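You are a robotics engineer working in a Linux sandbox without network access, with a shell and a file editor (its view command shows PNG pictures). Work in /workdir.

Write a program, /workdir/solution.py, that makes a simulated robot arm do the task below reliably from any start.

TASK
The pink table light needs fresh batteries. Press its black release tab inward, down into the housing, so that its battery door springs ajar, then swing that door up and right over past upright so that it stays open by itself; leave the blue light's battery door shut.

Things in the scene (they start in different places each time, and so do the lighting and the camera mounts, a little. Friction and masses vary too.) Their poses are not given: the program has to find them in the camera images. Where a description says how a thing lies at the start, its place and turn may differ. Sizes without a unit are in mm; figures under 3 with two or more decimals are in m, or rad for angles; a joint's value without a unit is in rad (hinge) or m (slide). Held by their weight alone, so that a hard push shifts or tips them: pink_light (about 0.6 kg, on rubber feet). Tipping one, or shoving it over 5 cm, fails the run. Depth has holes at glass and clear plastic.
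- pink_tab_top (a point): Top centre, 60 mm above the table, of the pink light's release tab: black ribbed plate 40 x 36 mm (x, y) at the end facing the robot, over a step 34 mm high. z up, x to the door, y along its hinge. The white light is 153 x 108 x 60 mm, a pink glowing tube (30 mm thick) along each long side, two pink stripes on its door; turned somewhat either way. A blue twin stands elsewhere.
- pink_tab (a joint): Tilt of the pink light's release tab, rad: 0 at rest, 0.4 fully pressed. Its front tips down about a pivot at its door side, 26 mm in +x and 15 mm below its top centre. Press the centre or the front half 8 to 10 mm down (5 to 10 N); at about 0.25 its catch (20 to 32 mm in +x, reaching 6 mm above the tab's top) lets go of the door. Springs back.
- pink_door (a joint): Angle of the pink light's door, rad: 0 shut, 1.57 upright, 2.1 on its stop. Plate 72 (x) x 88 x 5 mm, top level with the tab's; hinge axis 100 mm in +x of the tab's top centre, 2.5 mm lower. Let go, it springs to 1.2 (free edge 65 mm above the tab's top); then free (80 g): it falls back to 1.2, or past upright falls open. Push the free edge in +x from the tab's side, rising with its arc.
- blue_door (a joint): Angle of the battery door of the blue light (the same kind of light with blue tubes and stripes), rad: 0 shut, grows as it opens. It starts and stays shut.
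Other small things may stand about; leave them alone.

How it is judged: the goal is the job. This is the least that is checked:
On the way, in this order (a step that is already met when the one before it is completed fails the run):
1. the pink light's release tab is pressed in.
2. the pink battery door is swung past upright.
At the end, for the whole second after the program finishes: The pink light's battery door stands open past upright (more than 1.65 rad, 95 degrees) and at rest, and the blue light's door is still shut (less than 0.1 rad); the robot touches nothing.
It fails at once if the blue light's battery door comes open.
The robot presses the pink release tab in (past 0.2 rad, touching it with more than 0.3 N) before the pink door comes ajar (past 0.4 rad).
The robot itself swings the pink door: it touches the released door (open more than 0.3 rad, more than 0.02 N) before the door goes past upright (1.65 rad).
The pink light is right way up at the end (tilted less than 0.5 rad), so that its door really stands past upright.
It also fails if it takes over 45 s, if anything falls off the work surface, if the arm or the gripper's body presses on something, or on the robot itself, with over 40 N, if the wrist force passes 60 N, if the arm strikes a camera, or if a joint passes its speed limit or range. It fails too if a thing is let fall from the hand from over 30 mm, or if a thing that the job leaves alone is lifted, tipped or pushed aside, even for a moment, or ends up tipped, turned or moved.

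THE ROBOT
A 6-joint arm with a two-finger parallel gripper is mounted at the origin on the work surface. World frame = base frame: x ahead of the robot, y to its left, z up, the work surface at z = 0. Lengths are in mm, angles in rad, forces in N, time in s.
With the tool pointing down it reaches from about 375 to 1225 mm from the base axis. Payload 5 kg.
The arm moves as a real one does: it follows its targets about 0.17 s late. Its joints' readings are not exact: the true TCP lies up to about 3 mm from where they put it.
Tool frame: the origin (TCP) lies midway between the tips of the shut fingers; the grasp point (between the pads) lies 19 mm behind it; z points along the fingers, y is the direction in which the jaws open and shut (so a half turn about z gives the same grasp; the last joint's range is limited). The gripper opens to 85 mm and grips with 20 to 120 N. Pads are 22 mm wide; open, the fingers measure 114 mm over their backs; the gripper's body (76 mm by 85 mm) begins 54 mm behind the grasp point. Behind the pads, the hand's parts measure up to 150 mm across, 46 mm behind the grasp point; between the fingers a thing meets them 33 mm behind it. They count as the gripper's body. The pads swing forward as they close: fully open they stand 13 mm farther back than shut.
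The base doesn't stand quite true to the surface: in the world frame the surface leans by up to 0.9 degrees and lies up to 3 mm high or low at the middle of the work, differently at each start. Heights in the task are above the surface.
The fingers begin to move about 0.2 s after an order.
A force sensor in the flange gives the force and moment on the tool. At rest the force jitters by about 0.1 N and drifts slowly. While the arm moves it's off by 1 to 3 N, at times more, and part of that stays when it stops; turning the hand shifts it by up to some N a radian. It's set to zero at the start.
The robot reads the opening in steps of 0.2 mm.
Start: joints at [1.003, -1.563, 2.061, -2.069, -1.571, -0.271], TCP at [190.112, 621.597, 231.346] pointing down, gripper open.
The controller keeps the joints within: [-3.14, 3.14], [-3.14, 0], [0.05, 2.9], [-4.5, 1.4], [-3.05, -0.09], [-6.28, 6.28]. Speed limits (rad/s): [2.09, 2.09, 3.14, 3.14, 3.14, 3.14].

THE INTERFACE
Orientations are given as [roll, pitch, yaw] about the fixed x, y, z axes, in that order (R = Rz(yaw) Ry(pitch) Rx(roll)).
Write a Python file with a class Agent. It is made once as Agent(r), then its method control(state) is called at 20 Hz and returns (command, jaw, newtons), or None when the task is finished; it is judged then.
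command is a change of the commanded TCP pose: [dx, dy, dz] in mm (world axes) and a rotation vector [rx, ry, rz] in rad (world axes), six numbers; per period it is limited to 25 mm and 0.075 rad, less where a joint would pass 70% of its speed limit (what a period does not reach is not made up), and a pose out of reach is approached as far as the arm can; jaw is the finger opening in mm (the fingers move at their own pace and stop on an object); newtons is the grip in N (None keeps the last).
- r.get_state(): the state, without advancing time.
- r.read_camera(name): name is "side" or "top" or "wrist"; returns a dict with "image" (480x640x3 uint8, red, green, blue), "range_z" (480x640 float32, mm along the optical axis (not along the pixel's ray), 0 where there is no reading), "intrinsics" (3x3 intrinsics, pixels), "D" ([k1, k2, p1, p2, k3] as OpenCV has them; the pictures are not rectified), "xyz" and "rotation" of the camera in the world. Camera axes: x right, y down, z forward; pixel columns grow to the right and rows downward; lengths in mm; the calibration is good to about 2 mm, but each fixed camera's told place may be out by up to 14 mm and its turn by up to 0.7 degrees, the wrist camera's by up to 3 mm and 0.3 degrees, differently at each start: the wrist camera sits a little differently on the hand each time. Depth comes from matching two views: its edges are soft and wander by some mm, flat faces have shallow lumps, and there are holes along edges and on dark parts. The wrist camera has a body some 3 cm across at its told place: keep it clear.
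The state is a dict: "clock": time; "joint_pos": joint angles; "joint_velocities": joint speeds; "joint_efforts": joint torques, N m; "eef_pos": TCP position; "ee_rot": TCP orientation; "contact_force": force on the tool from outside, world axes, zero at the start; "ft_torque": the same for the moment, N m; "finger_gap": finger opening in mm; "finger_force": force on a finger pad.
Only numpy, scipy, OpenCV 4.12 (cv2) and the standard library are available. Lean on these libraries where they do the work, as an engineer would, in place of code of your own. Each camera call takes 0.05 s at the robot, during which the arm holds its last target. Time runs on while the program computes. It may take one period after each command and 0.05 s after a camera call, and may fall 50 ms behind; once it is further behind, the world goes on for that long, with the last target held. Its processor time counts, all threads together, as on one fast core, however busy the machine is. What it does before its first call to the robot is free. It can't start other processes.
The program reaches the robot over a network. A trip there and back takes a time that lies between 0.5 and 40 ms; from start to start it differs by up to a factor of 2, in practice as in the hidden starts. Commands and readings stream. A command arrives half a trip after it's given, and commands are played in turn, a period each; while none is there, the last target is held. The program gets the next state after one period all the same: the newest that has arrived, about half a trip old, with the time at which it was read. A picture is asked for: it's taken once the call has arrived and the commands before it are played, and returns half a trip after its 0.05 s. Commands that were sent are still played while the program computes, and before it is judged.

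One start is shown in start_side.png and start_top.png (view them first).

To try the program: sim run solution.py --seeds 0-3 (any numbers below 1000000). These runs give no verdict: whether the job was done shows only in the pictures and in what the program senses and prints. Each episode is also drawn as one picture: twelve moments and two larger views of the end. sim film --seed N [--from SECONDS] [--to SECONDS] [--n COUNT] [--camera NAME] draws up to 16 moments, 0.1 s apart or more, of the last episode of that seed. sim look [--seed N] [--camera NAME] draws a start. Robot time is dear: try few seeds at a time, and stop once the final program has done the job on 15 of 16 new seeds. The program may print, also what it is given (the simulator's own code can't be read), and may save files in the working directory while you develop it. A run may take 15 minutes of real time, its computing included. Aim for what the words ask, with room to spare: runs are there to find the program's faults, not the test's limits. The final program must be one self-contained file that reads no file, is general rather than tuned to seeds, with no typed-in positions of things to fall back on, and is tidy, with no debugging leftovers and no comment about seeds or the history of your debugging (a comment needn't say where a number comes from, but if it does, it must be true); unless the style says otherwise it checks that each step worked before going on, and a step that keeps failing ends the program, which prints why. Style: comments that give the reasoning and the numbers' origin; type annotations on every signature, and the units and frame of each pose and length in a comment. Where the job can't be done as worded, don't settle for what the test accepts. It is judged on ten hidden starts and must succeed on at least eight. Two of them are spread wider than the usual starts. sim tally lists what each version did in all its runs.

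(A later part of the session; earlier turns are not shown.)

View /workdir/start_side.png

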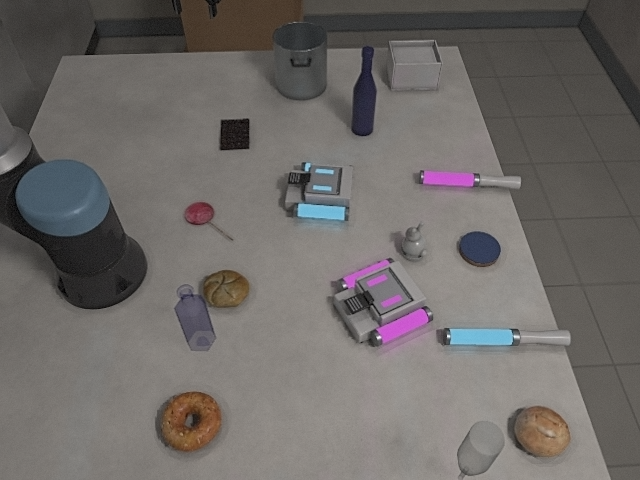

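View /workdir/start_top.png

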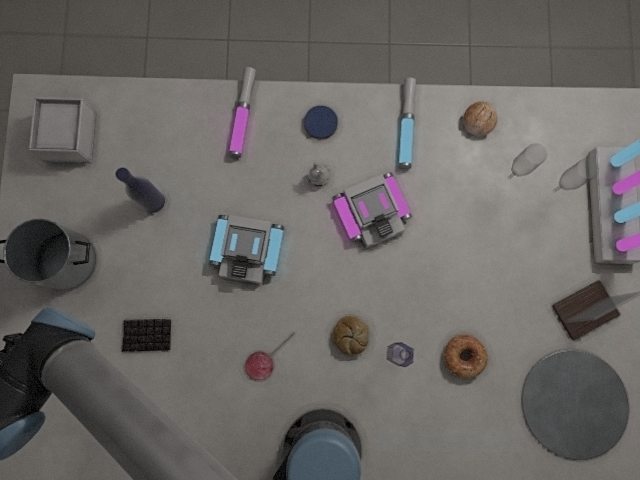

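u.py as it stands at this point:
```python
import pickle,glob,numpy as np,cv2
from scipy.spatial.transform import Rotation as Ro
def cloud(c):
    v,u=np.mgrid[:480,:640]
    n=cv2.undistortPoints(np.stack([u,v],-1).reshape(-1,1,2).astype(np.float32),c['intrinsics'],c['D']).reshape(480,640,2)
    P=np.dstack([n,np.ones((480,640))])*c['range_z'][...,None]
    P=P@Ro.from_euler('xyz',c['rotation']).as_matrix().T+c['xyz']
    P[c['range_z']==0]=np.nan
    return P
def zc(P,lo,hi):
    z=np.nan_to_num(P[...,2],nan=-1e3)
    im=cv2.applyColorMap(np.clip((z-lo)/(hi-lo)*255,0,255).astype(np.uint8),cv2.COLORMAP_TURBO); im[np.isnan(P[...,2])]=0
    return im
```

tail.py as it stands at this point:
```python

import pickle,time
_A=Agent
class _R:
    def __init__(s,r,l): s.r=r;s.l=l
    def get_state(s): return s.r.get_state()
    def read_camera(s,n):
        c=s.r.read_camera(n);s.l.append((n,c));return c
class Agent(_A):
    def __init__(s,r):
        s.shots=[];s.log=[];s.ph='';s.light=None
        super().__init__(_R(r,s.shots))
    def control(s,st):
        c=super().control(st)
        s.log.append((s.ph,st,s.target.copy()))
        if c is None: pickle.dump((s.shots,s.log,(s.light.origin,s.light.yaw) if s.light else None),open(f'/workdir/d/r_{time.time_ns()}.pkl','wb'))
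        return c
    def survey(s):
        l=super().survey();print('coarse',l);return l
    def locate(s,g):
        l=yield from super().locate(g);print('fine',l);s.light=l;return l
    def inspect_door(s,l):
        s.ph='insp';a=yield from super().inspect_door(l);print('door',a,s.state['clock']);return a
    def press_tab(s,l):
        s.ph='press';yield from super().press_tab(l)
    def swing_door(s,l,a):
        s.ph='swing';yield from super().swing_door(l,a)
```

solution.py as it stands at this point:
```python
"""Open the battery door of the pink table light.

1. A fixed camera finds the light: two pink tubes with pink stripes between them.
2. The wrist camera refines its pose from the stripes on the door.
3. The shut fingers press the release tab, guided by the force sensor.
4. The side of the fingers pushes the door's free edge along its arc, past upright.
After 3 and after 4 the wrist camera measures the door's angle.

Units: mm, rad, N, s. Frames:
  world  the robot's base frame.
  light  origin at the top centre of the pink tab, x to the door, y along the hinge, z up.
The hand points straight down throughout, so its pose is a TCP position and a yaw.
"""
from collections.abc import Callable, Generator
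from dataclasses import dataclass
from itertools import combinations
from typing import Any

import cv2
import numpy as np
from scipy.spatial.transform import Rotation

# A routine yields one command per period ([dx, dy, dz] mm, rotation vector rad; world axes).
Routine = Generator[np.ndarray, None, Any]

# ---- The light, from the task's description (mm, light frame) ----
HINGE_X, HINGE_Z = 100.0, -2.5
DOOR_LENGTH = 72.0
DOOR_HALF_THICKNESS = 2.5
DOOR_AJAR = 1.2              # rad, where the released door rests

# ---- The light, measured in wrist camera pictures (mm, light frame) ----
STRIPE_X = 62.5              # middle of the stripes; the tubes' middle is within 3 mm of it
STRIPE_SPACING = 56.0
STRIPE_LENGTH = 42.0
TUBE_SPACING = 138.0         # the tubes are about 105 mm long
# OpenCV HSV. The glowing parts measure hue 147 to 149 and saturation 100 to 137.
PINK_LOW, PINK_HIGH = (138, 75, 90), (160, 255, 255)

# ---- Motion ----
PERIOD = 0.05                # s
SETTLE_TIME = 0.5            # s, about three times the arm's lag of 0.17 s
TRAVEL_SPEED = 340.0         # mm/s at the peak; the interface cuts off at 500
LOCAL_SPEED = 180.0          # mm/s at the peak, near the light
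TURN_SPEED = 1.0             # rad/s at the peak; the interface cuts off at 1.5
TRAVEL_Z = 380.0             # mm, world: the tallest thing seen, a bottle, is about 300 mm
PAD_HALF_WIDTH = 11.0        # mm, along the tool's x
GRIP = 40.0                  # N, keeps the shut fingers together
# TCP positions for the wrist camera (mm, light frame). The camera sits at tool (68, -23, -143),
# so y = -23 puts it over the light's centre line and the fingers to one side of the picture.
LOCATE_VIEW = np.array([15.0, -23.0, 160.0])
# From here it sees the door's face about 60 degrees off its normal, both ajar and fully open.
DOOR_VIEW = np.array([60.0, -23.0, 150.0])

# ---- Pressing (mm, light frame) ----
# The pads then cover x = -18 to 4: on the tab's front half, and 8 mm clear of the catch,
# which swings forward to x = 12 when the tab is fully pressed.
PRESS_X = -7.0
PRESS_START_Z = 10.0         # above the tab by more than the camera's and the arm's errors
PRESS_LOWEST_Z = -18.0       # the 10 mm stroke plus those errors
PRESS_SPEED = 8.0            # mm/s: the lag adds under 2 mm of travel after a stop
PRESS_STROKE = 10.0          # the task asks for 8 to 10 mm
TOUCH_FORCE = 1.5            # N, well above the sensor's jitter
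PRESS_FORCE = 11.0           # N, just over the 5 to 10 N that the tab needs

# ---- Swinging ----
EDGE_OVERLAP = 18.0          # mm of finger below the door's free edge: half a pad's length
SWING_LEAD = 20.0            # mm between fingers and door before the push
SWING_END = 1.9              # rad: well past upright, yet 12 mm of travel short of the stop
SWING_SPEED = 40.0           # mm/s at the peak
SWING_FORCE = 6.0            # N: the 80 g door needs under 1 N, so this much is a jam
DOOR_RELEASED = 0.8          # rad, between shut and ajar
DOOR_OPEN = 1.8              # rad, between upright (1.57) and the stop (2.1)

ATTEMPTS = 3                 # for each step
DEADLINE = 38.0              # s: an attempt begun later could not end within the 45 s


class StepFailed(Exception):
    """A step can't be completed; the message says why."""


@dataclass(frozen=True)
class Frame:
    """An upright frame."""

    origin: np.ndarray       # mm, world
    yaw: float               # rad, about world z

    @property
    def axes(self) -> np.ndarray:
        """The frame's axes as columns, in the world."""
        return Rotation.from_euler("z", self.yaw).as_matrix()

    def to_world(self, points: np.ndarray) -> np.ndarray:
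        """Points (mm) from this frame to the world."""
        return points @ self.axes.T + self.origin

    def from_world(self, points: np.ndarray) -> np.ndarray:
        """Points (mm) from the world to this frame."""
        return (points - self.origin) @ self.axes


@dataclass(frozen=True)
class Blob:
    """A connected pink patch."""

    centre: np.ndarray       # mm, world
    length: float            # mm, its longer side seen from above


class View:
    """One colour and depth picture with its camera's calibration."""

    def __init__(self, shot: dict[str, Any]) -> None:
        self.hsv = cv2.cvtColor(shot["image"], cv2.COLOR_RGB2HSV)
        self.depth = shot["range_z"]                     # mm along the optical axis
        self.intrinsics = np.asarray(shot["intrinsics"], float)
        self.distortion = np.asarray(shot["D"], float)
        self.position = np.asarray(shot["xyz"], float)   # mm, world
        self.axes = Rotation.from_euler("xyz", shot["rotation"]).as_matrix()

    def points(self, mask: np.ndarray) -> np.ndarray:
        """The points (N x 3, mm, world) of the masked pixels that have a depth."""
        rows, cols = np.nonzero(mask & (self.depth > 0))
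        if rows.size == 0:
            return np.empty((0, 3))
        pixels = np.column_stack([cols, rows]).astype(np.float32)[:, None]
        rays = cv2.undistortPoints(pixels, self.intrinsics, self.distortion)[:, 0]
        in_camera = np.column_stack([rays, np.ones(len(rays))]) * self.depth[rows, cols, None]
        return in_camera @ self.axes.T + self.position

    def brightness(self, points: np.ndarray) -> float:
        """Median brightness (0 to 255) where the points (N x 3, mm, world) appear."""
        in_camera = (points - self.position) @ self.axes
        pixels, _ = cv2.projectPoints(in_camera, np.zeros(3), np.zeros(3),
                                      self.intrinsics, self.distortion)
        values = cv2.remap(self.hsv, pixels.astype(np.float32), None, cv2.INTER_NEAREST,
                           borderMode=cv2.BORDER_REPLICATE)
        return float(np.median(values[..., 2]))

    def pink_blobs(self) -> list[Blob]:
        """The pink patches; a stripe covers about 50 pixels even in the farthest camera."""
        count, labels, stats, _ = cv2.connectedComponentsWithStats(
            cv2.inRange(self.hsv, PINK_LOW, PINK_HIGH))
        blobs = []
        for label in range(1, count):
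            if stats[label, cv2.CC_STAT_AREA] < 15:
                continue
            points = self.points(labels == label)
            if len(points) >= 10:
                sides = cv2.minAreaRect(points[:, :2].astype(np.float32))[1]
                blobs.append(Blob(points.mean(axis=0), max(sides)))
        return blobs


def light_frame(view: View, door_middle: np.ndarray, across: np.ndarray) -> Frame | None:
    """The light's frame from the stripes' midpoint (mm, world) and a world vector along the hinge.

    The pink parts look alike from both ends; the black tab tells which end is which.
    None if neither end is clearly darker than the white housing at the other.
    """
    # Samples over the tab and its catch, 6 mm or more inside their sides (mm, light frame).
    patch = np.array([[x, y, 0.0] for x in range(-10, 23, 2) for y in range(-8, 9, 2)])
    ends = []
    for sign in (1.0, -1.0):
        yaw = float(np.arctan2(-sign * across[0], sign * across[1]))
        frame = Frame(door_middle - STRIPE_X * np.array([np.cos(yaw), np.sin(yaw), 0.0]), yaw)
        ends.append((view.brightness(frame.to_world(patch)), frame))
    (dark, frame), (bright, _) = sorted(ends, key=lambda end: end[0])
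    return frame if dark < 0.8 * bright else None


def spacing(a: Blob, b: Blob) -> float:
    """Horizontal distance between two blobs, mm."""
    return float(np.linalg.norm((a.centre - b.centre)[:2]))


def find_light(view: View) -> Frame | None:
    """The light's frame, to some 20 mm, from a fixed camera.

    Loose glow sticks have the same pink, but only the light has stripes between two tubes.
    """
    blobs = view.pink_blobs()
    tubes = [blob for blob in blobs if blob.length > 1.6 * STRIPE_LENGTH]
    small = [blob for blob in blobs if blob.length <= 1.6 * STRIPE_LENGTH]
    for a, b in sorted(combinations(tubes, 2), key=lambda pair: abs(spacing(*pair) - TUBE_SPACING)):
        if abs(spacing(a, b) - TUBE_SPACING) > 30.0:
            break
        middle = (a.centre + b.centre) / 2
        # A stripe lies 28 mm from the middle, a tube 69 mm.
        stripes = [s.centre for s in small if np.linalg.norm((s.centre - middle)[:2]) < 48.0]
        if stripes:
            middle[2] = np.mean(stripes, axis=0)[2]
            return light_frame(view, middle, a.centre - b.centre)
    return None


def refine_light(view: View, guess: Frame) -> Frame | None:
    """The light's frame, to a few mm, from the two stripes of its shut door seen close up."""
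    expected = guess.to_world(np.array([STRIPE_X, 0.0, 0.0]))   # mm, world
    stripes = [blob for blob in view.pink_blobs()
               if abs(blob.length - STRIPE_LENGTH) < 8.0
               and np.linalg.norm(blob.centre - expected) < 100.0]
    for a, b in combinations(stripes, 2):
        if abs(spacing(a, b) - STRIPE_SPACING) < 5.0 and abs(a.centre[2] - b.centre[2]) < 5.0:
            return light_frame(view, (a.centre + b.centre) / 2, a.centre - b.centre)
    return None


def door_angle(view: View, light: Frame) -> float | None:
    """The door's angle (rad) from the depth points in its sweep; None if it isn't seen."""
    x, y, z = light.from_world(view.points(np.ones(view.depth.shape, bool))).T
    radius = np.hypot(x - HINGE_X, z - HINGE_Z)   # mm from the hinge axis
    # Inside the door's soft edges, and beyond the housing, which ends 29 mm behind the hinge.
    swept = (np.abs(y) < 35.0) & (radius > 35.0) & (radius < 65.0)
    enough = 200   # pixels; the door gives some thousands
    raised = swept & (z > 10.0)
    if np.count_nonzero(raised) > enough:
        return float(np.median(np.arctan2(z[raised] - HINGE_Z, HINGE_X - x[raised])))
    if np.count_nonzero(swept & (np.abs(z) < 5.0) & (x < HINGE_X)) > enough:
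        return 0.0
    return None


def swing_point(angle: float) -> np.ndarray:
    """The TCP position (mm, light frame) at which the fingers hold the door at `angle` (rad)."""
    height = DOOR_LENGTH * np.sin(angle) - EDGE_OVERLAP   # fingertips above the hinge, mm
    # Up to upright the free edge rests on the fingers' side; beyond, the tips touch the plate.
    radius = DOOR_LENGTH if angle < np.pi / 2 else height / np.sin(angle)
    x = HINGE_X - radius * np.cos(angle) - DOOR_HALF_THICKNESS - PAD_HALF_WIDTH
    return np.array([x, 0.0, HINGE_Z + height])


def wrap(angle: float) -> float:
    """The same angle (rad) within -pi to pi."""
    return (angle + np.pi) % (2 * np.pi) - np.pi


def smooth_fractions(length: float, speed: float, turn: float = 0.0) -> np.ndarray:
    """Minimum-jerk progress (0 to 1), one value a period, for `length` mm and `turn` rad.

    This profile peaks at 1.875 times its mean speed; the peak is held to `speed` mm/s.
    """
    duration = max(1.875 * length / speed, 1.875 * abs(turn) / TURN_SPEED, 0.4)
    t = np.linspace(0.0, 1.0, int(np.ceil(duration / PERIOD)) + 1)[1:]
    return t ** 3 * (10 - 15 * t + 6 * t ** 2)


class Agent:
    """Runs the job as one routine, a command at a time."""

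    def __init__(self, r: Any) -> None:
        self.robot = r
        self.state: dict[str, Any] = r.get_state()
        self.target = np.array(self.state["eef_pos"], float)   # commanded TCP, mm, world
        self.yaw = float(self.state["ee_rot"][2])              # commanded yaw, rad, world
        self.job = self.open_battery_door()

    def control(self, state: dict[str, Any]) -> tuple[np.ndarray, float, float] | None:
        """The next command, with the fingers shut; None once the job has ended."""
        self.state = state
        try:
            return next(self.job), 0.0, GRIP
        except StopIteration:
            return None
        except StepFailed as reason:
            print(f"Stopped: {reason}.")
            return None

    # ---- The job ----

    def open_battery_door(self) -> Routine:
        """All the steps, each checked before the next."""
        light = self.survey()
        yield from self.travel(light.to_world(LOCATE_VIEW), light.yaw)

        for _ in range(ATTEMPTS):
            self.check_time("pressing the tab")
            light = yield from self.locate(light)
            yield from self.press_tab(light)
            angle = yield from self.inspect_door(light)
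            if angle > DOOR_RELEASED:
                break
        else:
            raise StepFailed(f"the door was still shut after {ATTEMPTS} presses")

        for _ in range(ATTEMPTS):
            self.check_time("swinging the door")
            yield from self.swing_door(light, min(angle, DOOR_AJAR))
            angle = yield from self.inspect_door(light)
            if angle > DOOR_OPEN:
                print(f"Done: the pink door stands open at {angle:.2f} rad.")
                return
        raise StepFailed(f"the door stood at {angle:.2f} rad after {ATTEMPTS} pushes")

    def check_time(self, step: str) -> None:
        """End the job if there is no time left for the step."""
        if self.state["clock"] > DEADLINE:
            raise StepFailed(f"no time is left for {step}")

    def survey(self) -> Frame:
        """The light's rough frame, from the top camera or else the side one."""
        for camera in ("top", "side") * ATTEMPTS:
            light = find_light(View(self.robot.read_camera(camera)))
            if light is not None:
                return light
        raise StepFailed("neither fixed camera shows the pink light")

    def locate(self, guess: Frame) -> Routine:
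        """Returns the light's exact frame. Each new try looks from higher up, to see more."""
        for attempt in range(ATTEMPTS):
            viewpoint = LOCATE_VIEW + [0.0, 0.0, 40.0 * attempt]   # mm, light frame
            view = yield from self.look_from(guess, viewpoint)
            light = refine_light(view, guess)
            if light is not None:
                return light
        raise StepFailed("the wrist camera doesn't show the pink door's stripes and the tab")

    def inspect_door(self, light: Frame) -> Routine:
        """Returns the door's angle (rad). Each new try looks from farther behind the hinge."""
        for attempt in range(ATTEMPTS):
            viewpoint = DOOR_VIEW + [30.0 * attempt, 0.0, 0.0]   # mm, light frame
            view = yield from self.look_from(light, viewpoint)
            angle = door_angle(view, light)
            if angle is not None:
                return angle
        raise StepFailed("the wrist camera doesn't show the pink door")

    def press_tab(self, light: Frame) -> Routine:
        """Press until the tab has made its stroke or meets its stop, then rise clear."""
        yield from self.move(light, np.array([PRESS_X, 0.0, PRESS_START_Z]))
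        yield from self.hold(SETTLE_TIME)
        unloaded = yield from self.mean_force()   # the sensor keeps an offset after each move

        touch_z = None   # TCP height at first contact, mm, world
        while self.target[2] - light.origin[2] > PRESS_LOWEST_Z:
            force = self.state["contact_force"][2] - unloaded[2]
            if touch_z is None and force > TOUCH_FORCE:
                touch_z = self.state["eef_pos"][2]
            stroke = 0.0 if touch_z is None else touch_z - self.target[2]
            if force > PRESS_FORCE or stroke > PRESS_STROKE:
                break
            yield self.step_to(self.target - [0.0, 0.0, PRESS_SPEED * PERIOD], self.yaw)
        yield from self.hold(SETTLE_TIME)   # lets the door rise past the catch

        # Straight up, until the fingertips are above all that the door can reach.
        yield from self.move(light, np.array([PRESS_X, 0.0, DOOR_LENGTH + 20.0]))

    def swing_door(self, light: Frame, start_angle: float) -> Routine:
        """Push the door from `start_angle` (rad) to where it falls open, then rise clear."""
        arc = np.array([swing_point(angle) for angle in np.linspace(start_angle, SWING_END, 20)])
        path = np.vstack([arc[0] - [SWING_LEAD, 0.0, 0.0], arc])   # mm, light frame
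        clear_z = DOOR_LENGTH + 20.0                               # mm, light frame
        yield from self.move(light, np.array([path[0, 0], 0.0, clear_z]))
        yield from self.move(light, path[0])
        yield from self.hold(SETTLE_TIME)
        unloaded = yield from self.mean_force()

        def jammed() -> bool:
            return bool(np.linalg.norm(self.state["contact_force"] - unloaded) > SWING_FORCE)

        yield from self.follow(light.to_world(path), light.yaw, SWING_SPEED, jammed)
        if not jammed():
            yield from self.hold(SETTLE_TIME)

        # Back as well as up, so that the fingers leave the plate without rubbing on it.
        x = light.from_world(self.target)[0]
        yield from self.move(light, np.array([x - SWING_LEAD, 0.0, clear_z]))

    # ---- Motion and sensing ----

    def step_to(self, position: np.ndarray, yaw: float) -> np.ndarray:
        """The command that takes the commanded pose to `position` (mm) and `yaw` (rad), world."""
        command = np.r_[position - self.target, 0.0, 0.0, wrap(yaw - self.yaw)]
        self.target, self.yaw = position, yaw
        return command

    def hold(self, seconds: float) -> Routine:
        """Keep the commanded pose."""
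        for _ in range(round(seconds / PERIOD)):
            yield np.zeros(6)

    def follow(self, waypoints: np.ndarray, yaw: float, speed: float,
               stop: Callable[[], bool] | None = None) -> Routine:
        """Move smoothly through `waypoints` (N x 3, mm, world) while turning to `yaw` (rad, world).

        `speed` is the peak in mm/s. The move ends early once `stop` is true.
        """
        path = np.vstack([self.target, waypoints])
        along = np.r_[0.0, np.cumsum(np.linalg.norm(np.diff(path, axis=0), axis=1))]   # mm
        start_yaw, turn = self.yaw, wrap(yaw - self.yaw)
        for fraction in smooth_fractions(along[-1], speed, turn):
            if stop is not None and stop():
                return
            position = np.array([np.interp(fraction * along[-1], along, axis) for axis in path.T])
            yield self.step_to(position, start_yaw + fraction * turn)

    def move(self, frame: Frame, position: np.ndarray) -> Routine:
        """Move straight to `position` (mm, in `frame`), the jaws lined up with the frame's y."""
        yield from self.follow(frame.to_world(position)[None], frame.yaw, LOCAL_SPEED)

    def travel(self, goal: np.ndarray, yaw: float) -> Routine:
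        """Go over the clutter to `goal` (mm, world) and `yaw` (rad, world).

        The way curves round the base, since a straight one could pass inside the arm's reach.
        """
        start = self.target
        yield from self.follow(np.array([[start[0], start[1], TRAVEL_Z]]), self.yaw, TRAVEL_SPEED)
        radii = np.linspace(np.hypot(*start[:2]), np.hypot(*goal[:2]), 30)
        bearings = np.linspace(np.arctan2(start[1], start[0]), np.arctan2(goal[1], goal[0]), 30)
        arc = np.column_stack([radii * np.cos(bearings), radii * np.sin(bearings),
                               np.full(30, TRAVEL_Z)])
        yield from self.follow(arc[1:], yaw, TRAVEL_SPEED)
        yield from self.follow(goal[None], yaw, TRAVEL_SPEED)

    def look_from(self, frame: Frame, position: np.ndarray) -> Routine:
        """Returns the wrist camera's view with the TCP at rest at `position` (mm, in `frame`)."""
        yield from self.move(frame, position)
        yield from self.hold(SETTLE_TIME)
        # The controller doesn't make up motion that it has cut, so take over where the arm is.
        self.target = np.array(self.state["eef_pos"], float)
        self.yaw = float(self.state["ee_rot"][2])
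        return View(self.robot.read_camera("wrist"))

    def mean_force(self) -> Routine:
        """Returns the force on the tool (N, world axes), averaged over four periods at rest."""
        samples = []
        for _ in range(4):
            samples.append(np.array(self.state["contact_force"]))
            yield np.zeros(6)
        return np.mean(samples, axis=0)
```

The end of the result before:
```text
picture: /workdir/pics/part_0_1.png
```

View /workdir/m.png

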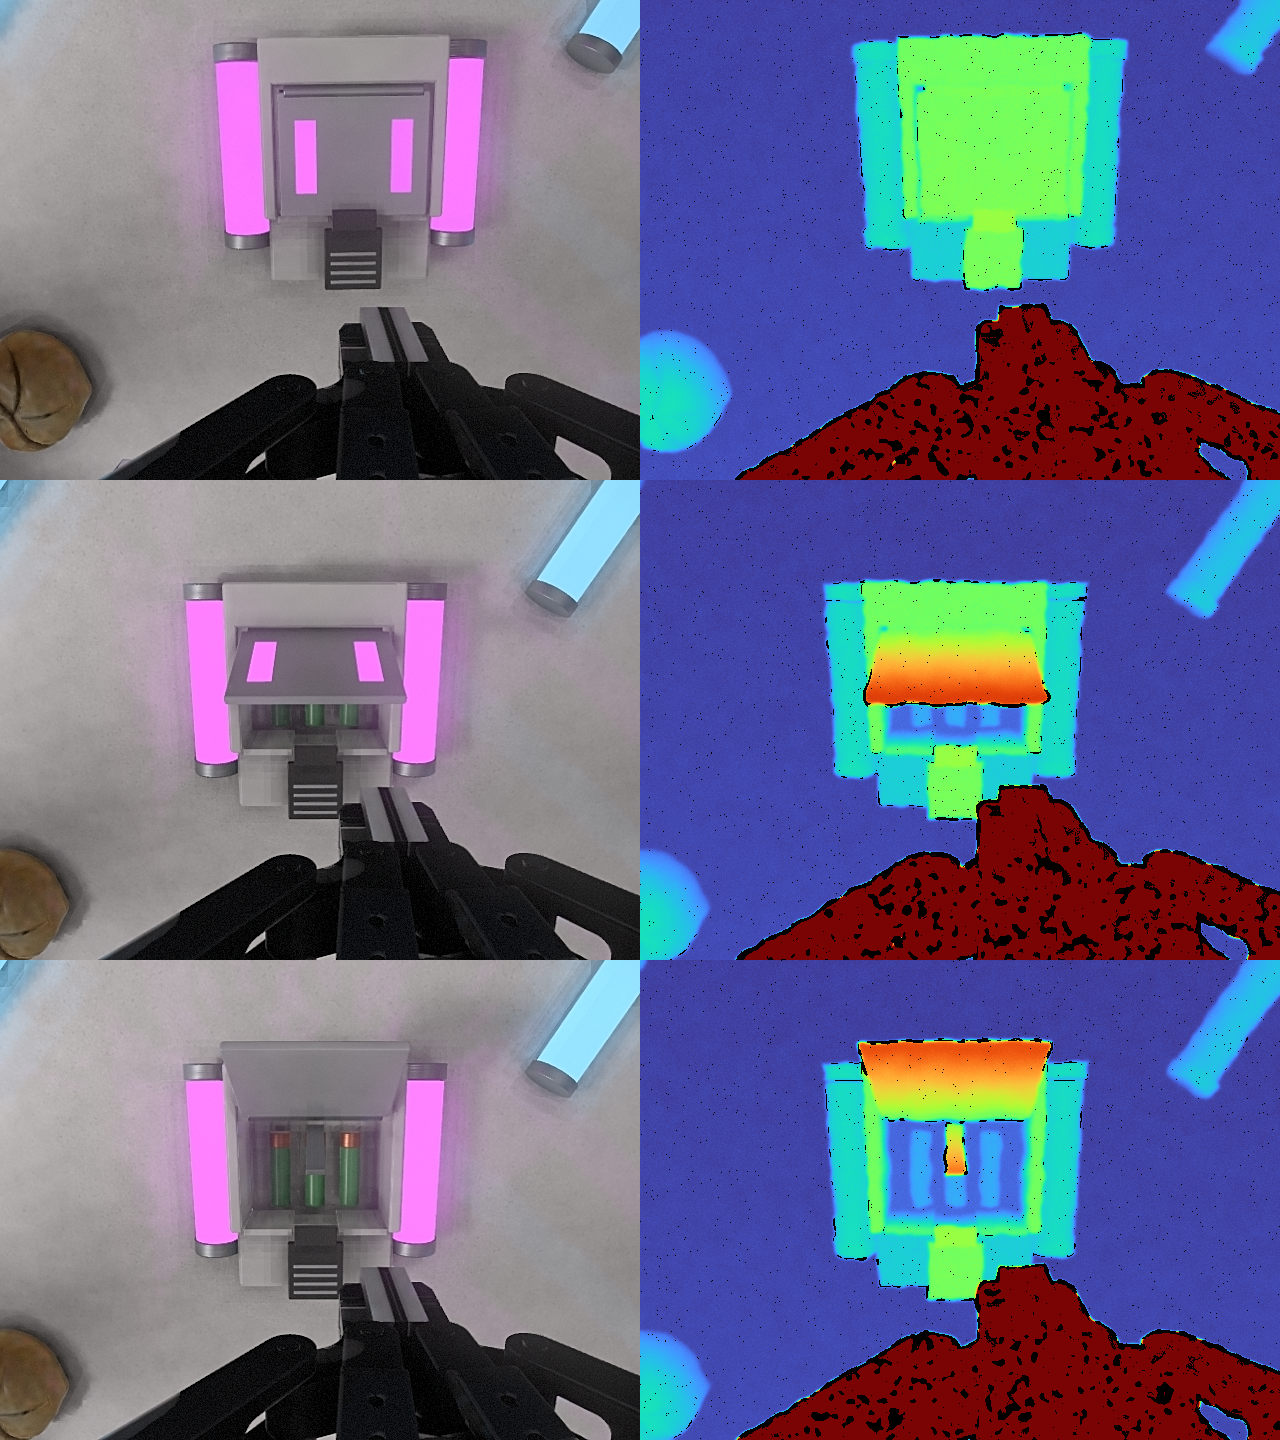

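```bash
cd /workdir; python3 -c "
from u import *
sh,log,(o,yaw)=pickle.load(open(sorted(glob.glob('d/r_*'))[-1],'rb'))
R=Ro.from_euler('z',yaw).as_matrix()
L=((cloud(sh[-1][1])-o)@R).reshape(-1,3)
Q=L[(L[:,2]>5)&(L[:,2]<100)&(L[:,0]>45)&(L[:,0]<98)&(abs(L[:,1])<30)]
print(len(Q),np.percentile(Q,[0,1,50,99,100],axis=0).round(1))
for z in range(5,70,5):
  q=Q[abs(Q[:,2]-z)<2.5]
  if len(q):print(z,len(q),q.mean(0).round(1),q[:,1].min().round(1),q[:,1].max().round(1))
"; sim film --seed 1 --from 19.2 --to 21.4 --n 12 --camera wrist
```

View /workdir/pics/part_0_1.png

```text
783 [[68.  -6.2  5. ]
 [70.8 -5.7  6.1]
 [85.1 -0.6 29.6]
 [96.2  4.3 49.1]
 [96.6  4.6 50. ]]
5 24 [92.9 -1.   6.4] -6.0 4.0
10 78 [92.5  0.2  9.9] -5.9 4.6
15 75 [90.6 -0.5 15. ] -5.8 4.5
20 89 [87.2 -0.2 20.1] -5.7 4.4
25 90 [86.9 -0.3 25.1] -6.2 4.3
30 90 [85.5 -0.5 30.1] -6.1 4.3
35 101 [82.8 -0.1 35.2] -5.4 3.6
40 84 [82.  -0.9 39.7] -5.4 3.1
45 103 [80.2 -0.7 45.2] -4.7 3.0
50 49 [79.4 -0.9 48.4] -4.1 2.4
picture: /workdir/pics/part_1_1.png
```

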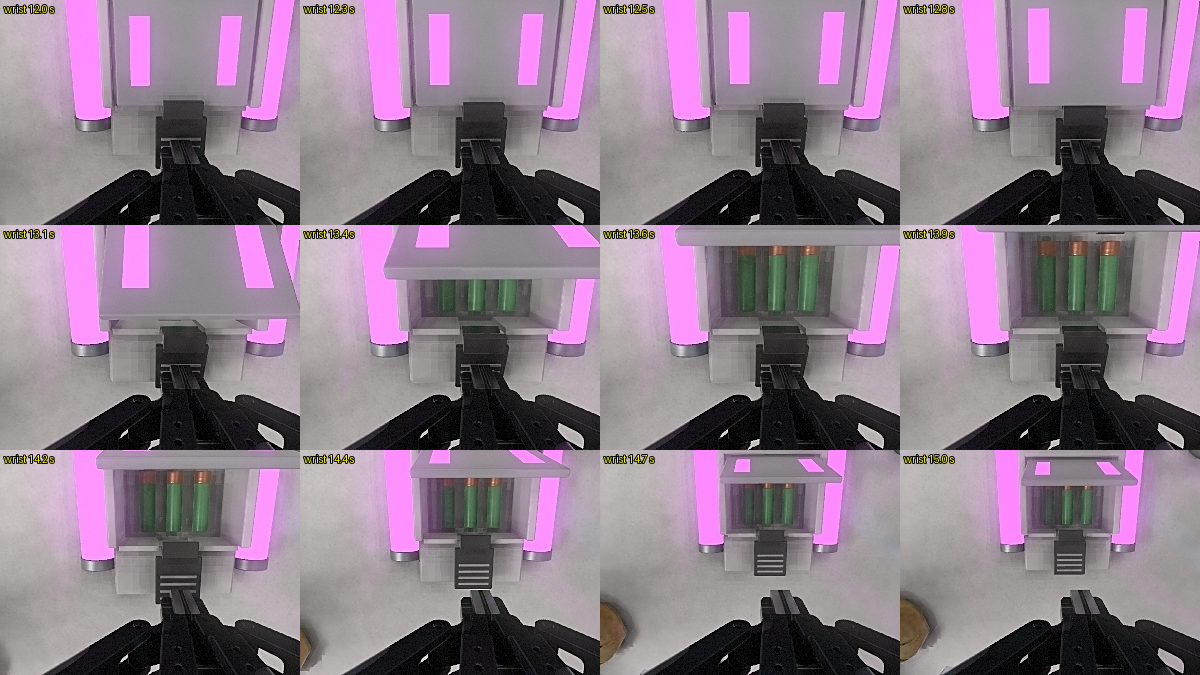

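```bash
cd /workdir; python3 - <<'E'
s=open('solution.py').read()
def rep(a,b):
    global s
    assert s.count(a)==1,a
    s=s.replace(a,b)
rep('''TUBE_SPACING = 138.0         # the tubes are about 105 mm long
''','''TUBE_SPACING = 138.0         # the tubes are about 105 mm long
# The lever that springs the door stays up at the ajar angle, on the centre line, up to z = 50.
LEVER_HALF_WIDTH = 6.0
''')
rep('''PRESS_START_Z = 10.0         # above the tab by more than the camera's and the arm's errors
PRESS_LOWEST_Z = -18.0       # the 10 mm stroke plus those errors
PRESS_SPEED = 8.0            # mm/s: the lag adds under 2 mm of travel after a stop
PRESS_STROKE = 10.0          # the task asks for 8 to 10 mm
TOUCH_FORCE = 1.5            # N, well above the sensor's jitter
''','''PRESS_START_Z = 9.0          # above the tab by more than the camera's and the arm's errors
PRESS_LOWEST_Z = -18.0       # the stroke plus those errors
PRESS_SPEED = 6.0            # mm/s: the lag adds about 1 mm of travel after a stop
PRESS_STROKE = 9.0           # the middle of the 8 to 10 mm that the task asks for
TOUCH_FORCE = 1.5            # N, between the sensor's jitter and the 4 N measured on the tab
''')
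rep('''# ---- Swinging ----
''','''# ---- Swinging ----
SWING_Y = -24.0              # mm, light frame: halfway between the lever and the door's side
''')
rep('''DEADLINE = 38.0              # s: an attempt begun later could not end within the 45 s
''','''TIME_LIMIT = 45.0            # s
PRESS_TIME, SWING_TIME = 10.0, 8.0   # s for one attempt, with its pictures
''')
rep('''    # Inside the door's soft edges, and beyond the housing, which ends 29 mm behind the hinge.
    swept = (np.abs(y) < 35.0) & (radius > 35.0) & (radius < 65.0)
''','''    # Beside the lever, inside the door's soft edges, and beyond the housing, which ends
    # 29 mm behind the hinge.
    swept = ((np.abs(y) > 2 * LEVER_HALF_WIDTH) & (np.abs(y) < 35.0)
             & (radius > 35.0) & (radius < 65.0))
''')
rep("the door gives some thousands","the door gives over a thousand")
rep("np.array([x, 0.0, HINGE_Z + height])","np.array([x, SWING_Y, HINGE_Z + height])")
rep('self.check_time("pressing the tab")','self.check_time("pressing the tab", PRESS_TIME + SWING_TIME)')
rep('self.check_time("swinging the door")','self.check_time("swinging the door", SWING_TIME)')
rep('''step: str) -> None:
        """End the job if there is no time left for the step."""
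        if self.state["clock"] > DEADLINE:''','''step: str, needed: float) -> None:
        """End the job if fewer than the `needed` seconds are left."""
        if self.state["clock"] + needed > TIME_LIMIT:''')
rep('''        touch_z = None   # TCP height at first contact, mm, world
''','''        free_z = self.target[2]   # the last TCP height without contact, mm, world
''')
rep('''            if touch_z is None and force > TOUCH_FORCE:
                touch_z = self.state["eef_pos"][2]
            stroke = 0.0 if touch_z is None else touch_z - self.target[2]
            if force > PRESS_FORCE or stroke > PRESS_STROKE:''','''            if force < TOUCH_FORCE:
                free_z = self.state["eef_pos"][2]
            if force > PRESS_FORCE or free_z - self.target[2] > PRESS_STROKE:''')
rep('''
        # Straight up, until the fingertips are above all that the door can reach.
        yield from self.move(light, np.array([PRESS_X, 0.0, DOOR_LENGTH + 20.0]))''','''        yield from self.move(light, np.array([PRESS_X, 0.0, CLEAR_Z]))''')
rep('''        clear_z = DOOR_LENGTH + 20.0                               # mm, light frame
''','')
rep("[path[0, 0], 0.0, clear_z]","[path[0, 0], SWING_Y, CLEAR_Z]")
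rep("[x - SWING_LEAD, 0.0, clear_z]","[x - SWING_LEAD, SWING_Y, CLEAR_Z]")
rep('''PAD_HALF_WIDTH =''','''CLEAR_Z = DOOR_LENGTH + 20.0  # mm, light frame: above all that the door can reach
PAD_HALF_WIDTH =''')
rep('''            yield from self.swing_door(light, min(angle, DOOR_AJAR))''','''            yield from self.swing_door(light)''')
rep('''light: Frame, start_angle: float) -> Routine:
        """Push the door from `start_angle` (rad) to where it falls open, then rise clear."""''','''light: Frame) -> Routine:
        """Push the door from ajar to where it falls open, then rise clear."""''')
rep("np.linspace(start_angle, SWING_END","np.linspace(DOOR_AJAR, SWING_END")
rep("DOOR_RELEASED = 0.8          # rad, between shut and ajar","DOOR_RELEASED = 1.0          # rad: from here on the fingers come down in front of the edge")
rep('the door was still shut after {ATTEMPTS} presses','the door had not sprung ajar after {ATTEMPTS} presses')
open('solution.py','w').write(s)
E
cat > summ.py <<'E'
from u import *
import sys
np.set_printoptions(suppress=True,precision=1)
for f in sorted(glob.glob('d/r_*'))[-int(sys.argv[1]):]:
    sh,log,(o,yaw)=pickle.load(open(f,'rb'))
    R=Ro.from_euler('z',yaw).as_matrix()
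    A=np.array([[*((st['eef_pos']-o)@R),*(st['contact_force']@R),(t-o)[2]] for ph,st,t in log if ph=='press'])
    A=A[:A[:,2].argmin()];A=A[A[:,2]<9.1];f0=A[:4,3:6].mean(0);F=A[:,3:6]-f0
    k=np.nonzero(F[:,2]<1.5)[0].max()
    S=np.array([[*((st['eef_pos']-o)@R),*(st['contact_force']@R)] for ph,st,t in log if ph=='swing']);S=S[(S[:,2]<52)];S=S[10:S[:,0].argmax()]
    print(o,round(yaw,2),'touch %.1f low %.1f noise %.1f swingF %.1f'%(A[k,2],A[-1,2],abs(F[:k-1,2]).max(),np.linalg.norm(S[:,3:]-S[:4,3:].mean(0),axis=1).max()),F[k::3,2][:13])
E
cat solution.py tail.py > dev.py; sim run dev.py --seeds 2-5; python3 summ.py 4
```

```text
seed 2: stopped at 14.66 s: the program stopped with an error, or used up its computing time (14.66 s)
  peaks (forces smoothed over 0.04 s; joint_speed as a share of its limit): {'wrist_N': 5.92, 'joint_speed': 0.24}
  printed:
    Traceback (most recent call last):
      File "/workdir/dev.py", line 449, in control
        c=super().control(st)
      File "/workdir/dev.py", line 271, in control
        return next(self.job), 0.0, GRIP
               ~~~~^^^^^^^^^^
      File "/workdir/dev.py", line 297, in open_battery_door
        yield from self.swing_door(light)
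                   ~~~~~~~~~~~~~~~^^^^^^^
    TypeError: Agent.swing_door() missing 1 required positional argument: 'a'
    coarse Frame(origin=array([569.60090286, 266.1699414 ,  77.477248  ]), yaw=-0.4327848696435721)
    fine Frame(origin=array([560.00934098, 266.59562729,  64.57280246]), yaw=-0.4326842042430258)
    door 1.2836917614355583 14.6083
seed 3: stopped at 18.61 s: the program stopped with an error, or used up its computing time (18.61 s)
  peaks (forces smoothed over 0.04 s; joint_speed as a share of its limit): {'wrist_N': 5.61, 'joint_speed': 0.27}
  printed:
    Traceback (most recent call last):
      File "/workdir/dev.py", line 449, in control
        c=super().control(st)
      File "/workdir/dev.py", line 271, in control
        return next(self.job), 0.0, GRIP
               ~~~~^^^^^^^^^^
      File "/workdir/dev.py", line 297, in open_battery_door
        yield from self.swing_door(light)
                   ~~~~~~~~~~~~~~~^^^^^^^
    TypeError: Agent.swing_door() missing 1 required positional argument: 'a'
    coarse Frame(origin=array([ 419.92691128, -339.75167655,   70.62164677]), yaw=0.00740349526512474)
    fine Frame(origin=array([ 421.82408778, -332.57548477,   60.44594873]), yaw=0.027309918080217162)
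    door 1.2809673414503555 18.5583
seed 4: stopped at 14.06 s: the program stopped with an error, or used up its computing time (14.06 s)
  peaks (forces smoothed over 0.04 s; joint_speed as a share of its limit): {'wrist_N': 5.45, 'joint_speed': 0.27}
  printed:
    Traceback (most recent call last):
      File "/workdir/dev.py", line 449, in control
        c=super().control(st)
      File "/workdir/dev.py", line 271, in control
        return next(self.job), 0.0, GRIP
               ~~~~^^^^^^^^^^
      File "/workdir/dev.py", line 297, in open_battery_door
        yield from self.swing_door(light)
                   ~~~~~~~~~~~~~~~^^^^^^^
    TypeError: Agent.swing_door() missing 1 required positional argument: 'a'
    coarse Frame(origin=array([532.44009937, 179.67912721,  45.19939808]), yaw=-0.3177896776801482)
    fine Frame(origin=array([542.46453084, 179.12714607,  60.97182707]), yaw=-0.31467616257327585)
    door 1.2936280003410996 14.0083
seed 5: stopped at 17.21 s: the program stopped with an error, or used up its computing time (17.21 s)
  peaks (forces smoothed over 0.04 s; joint_speed as a share of its limit): {'wrist_N': 7.05, 'joint_speed': 0.28}
  printed:
    Traceback (most recent call last):
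      File "/workdir/dev.py", line 449, in control
        c=super().control(st)
      File "/workdir/dev.py", line 271, in control
        return next(self.job), 0.0, GRIP
               ~~~~^^^^^^^^^^
      File "/workdir/dev.py", line 297, in open_battery_door
        yield from self.swing_door(light)
                   ~~~~~~~~~~~~~~~^^^^^^^
    TypeError: Agent.swing_door() missing 1 required positional argument: 'a'
    coarse Frame(origin=array([ 434.38257771, -279.116237  ,   48.59576919]), yaw=-0.4830244738523408)
    fine Frame(origin=array([ 441.52936959, -284.17194291,   56.17367355]), yaw=-0.44985151160441234)
    door 1.2940264237735768 17.1583
seed 2 drawn, picture: /workdir/pics/film_8_2.png
seed 3 drawn, picture: /workdir/pics/film_8_3.png
seed 4 drawn, picture: /workdir/pics/film_8_4.png
seed 5 drawn, picture: /workdir/pics/film_8_5.png
4 run
[ 516.6 -201.3   62.4] 0.63 touch -1.2 low -11.5 noise 0.4 swingF 2.5 [-0.   4.1  4.3  4.5  4.4  4.4  3.5  3.7  4.1  3.6  4. ]
```

```bash
cd /workdir; sed -i 's/swing_door(s,l,a)/swing_door(s,l)/; s/swing_door(l,a)/swing_door(l)/' tail.py; cat solution.py tail.py > dev.py; sim run dev.py --seeds 5-8; python3 summ.py 4
```

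```text
seed 5: ran (25.71 s)
  peaks (forces smoothed over 0.04 s; joint_speed as a share of its limit): {'wrist_N': 7.05, 'joint_speed': 0.28}
  printed:
    coarse Frame(origin=array([ 434.38257771, -279.116237  ,   48.59576919]), yaw=-0.4830244738523408)
    fine Frame(origin=array([ 441.52936959, -284.17194291,   56.17367355]), yaw=-0.44985151160441234)
    door 1.2940264237735768 17.1583
    door 2.103811708444865 24.3583
    Done: the pink door stands open at 2.10 rad.
seed 6: ran (23.16 s)
  peaks (forces smoothed over 0.04 s; joint_speed as a share of its limit): {'wrist_N': 5.5, 'joint_speed': 0.3}
  printed:
    coarse Frame(origin=array([449.97324945, 172.4242994 ,  72.25828246]), yaw=0.20575740100419154)
    fine Frame(origin=array([458.83114829, 179.56956994,  66.23300397]), yaw=0.20015050486310365)
    door 1.2937170916471847 14.6083
    door 2.109598493433541 21.8083
    Done: the pink door stands open at 2.11 rad.
seed 7: ran (25.61 s)
  peaks (forces smoothed over 0.04 s; joint_speed as a share of its limit): {'wrist_N': 5.25, 'joint_speed': 0.28}
  printed:
    coarse Frame(origin=array([ 488.04651995, -211.84452601,   62.19258713]), yaw=-0.7332328940630306)
    fine Frame(origin=array([ 489.33435361, -211.21209523,   60.8234927 ]), yaw=-0.7266928997561009)
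    door 1.2821866203166072 17.0583
    door 2.09795022503541 24.2583
    Done: the pink door stands open at 2.10 rad.
seed 8: ran (23.41 s)
  peaks (forces smoothed over 0.04 s; joint_speed as a share of its limit): {'wrist_N': 4.49, 'joint_speed': 0.31}
  printed:
    coarse Frame(origin=array([410.06797974, 165.71936712,  69.7145045 ]), yaw=0.04580435695450844)
    fine Frame(origin=array([412.04266727, 176.35217311,  64.61639377]), yaw=0.02627000996066433)
    door 1.2903220729134237 14.8583
    door 2.102996188051756 22.0583
    Done: the pink door stands open at 2.10 rad.
seed 5 drawn, picture: /workdir/pics/film_12_5.png
seed 6 drawn, picture: /workdir/pics/film_12_6.png
seed 7 drawn, picture: /workdir/pics/film_12_7.png
seed 8 drawn, picture: /workdir/pics/film_12_8.png
4 run
[412.  176.4  64.6] 0.03 touch -3.3 low -12.3 noise 0.9 swingF 1.0 [-0.5  2.8  3.1  2.7  2.9  2.3  2.5  2.2  2.4  2.7  2.6  2.3]
[ 441.5 -284.2   56.2] -0.45 touch 0.9 low -8.2 noise 0.8 swingF 1.5 [-0.2  4.4  4.5  3.9  3.8  3.5  3.7  3.4  4.1  4.   3.5  3.5]
[458.8 179.6  66.2] 0.2 touch -1.4 low -10.6 noise 0.6 swingF 1.4 [0.4 4.1 3.7 3.8 3.8 3.6 3.3 3.5 3.6 3.7 3.2 3.6]
[ 489.3 -211.2   60.8] -0.73 touch -0.6 low -9.6 noise 0.6 swingF 1.8 [0.1 4.4 4.3 4.3 4.  3.8 4.  4.  4.1 3.5 3.  3.3 3.3]
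```

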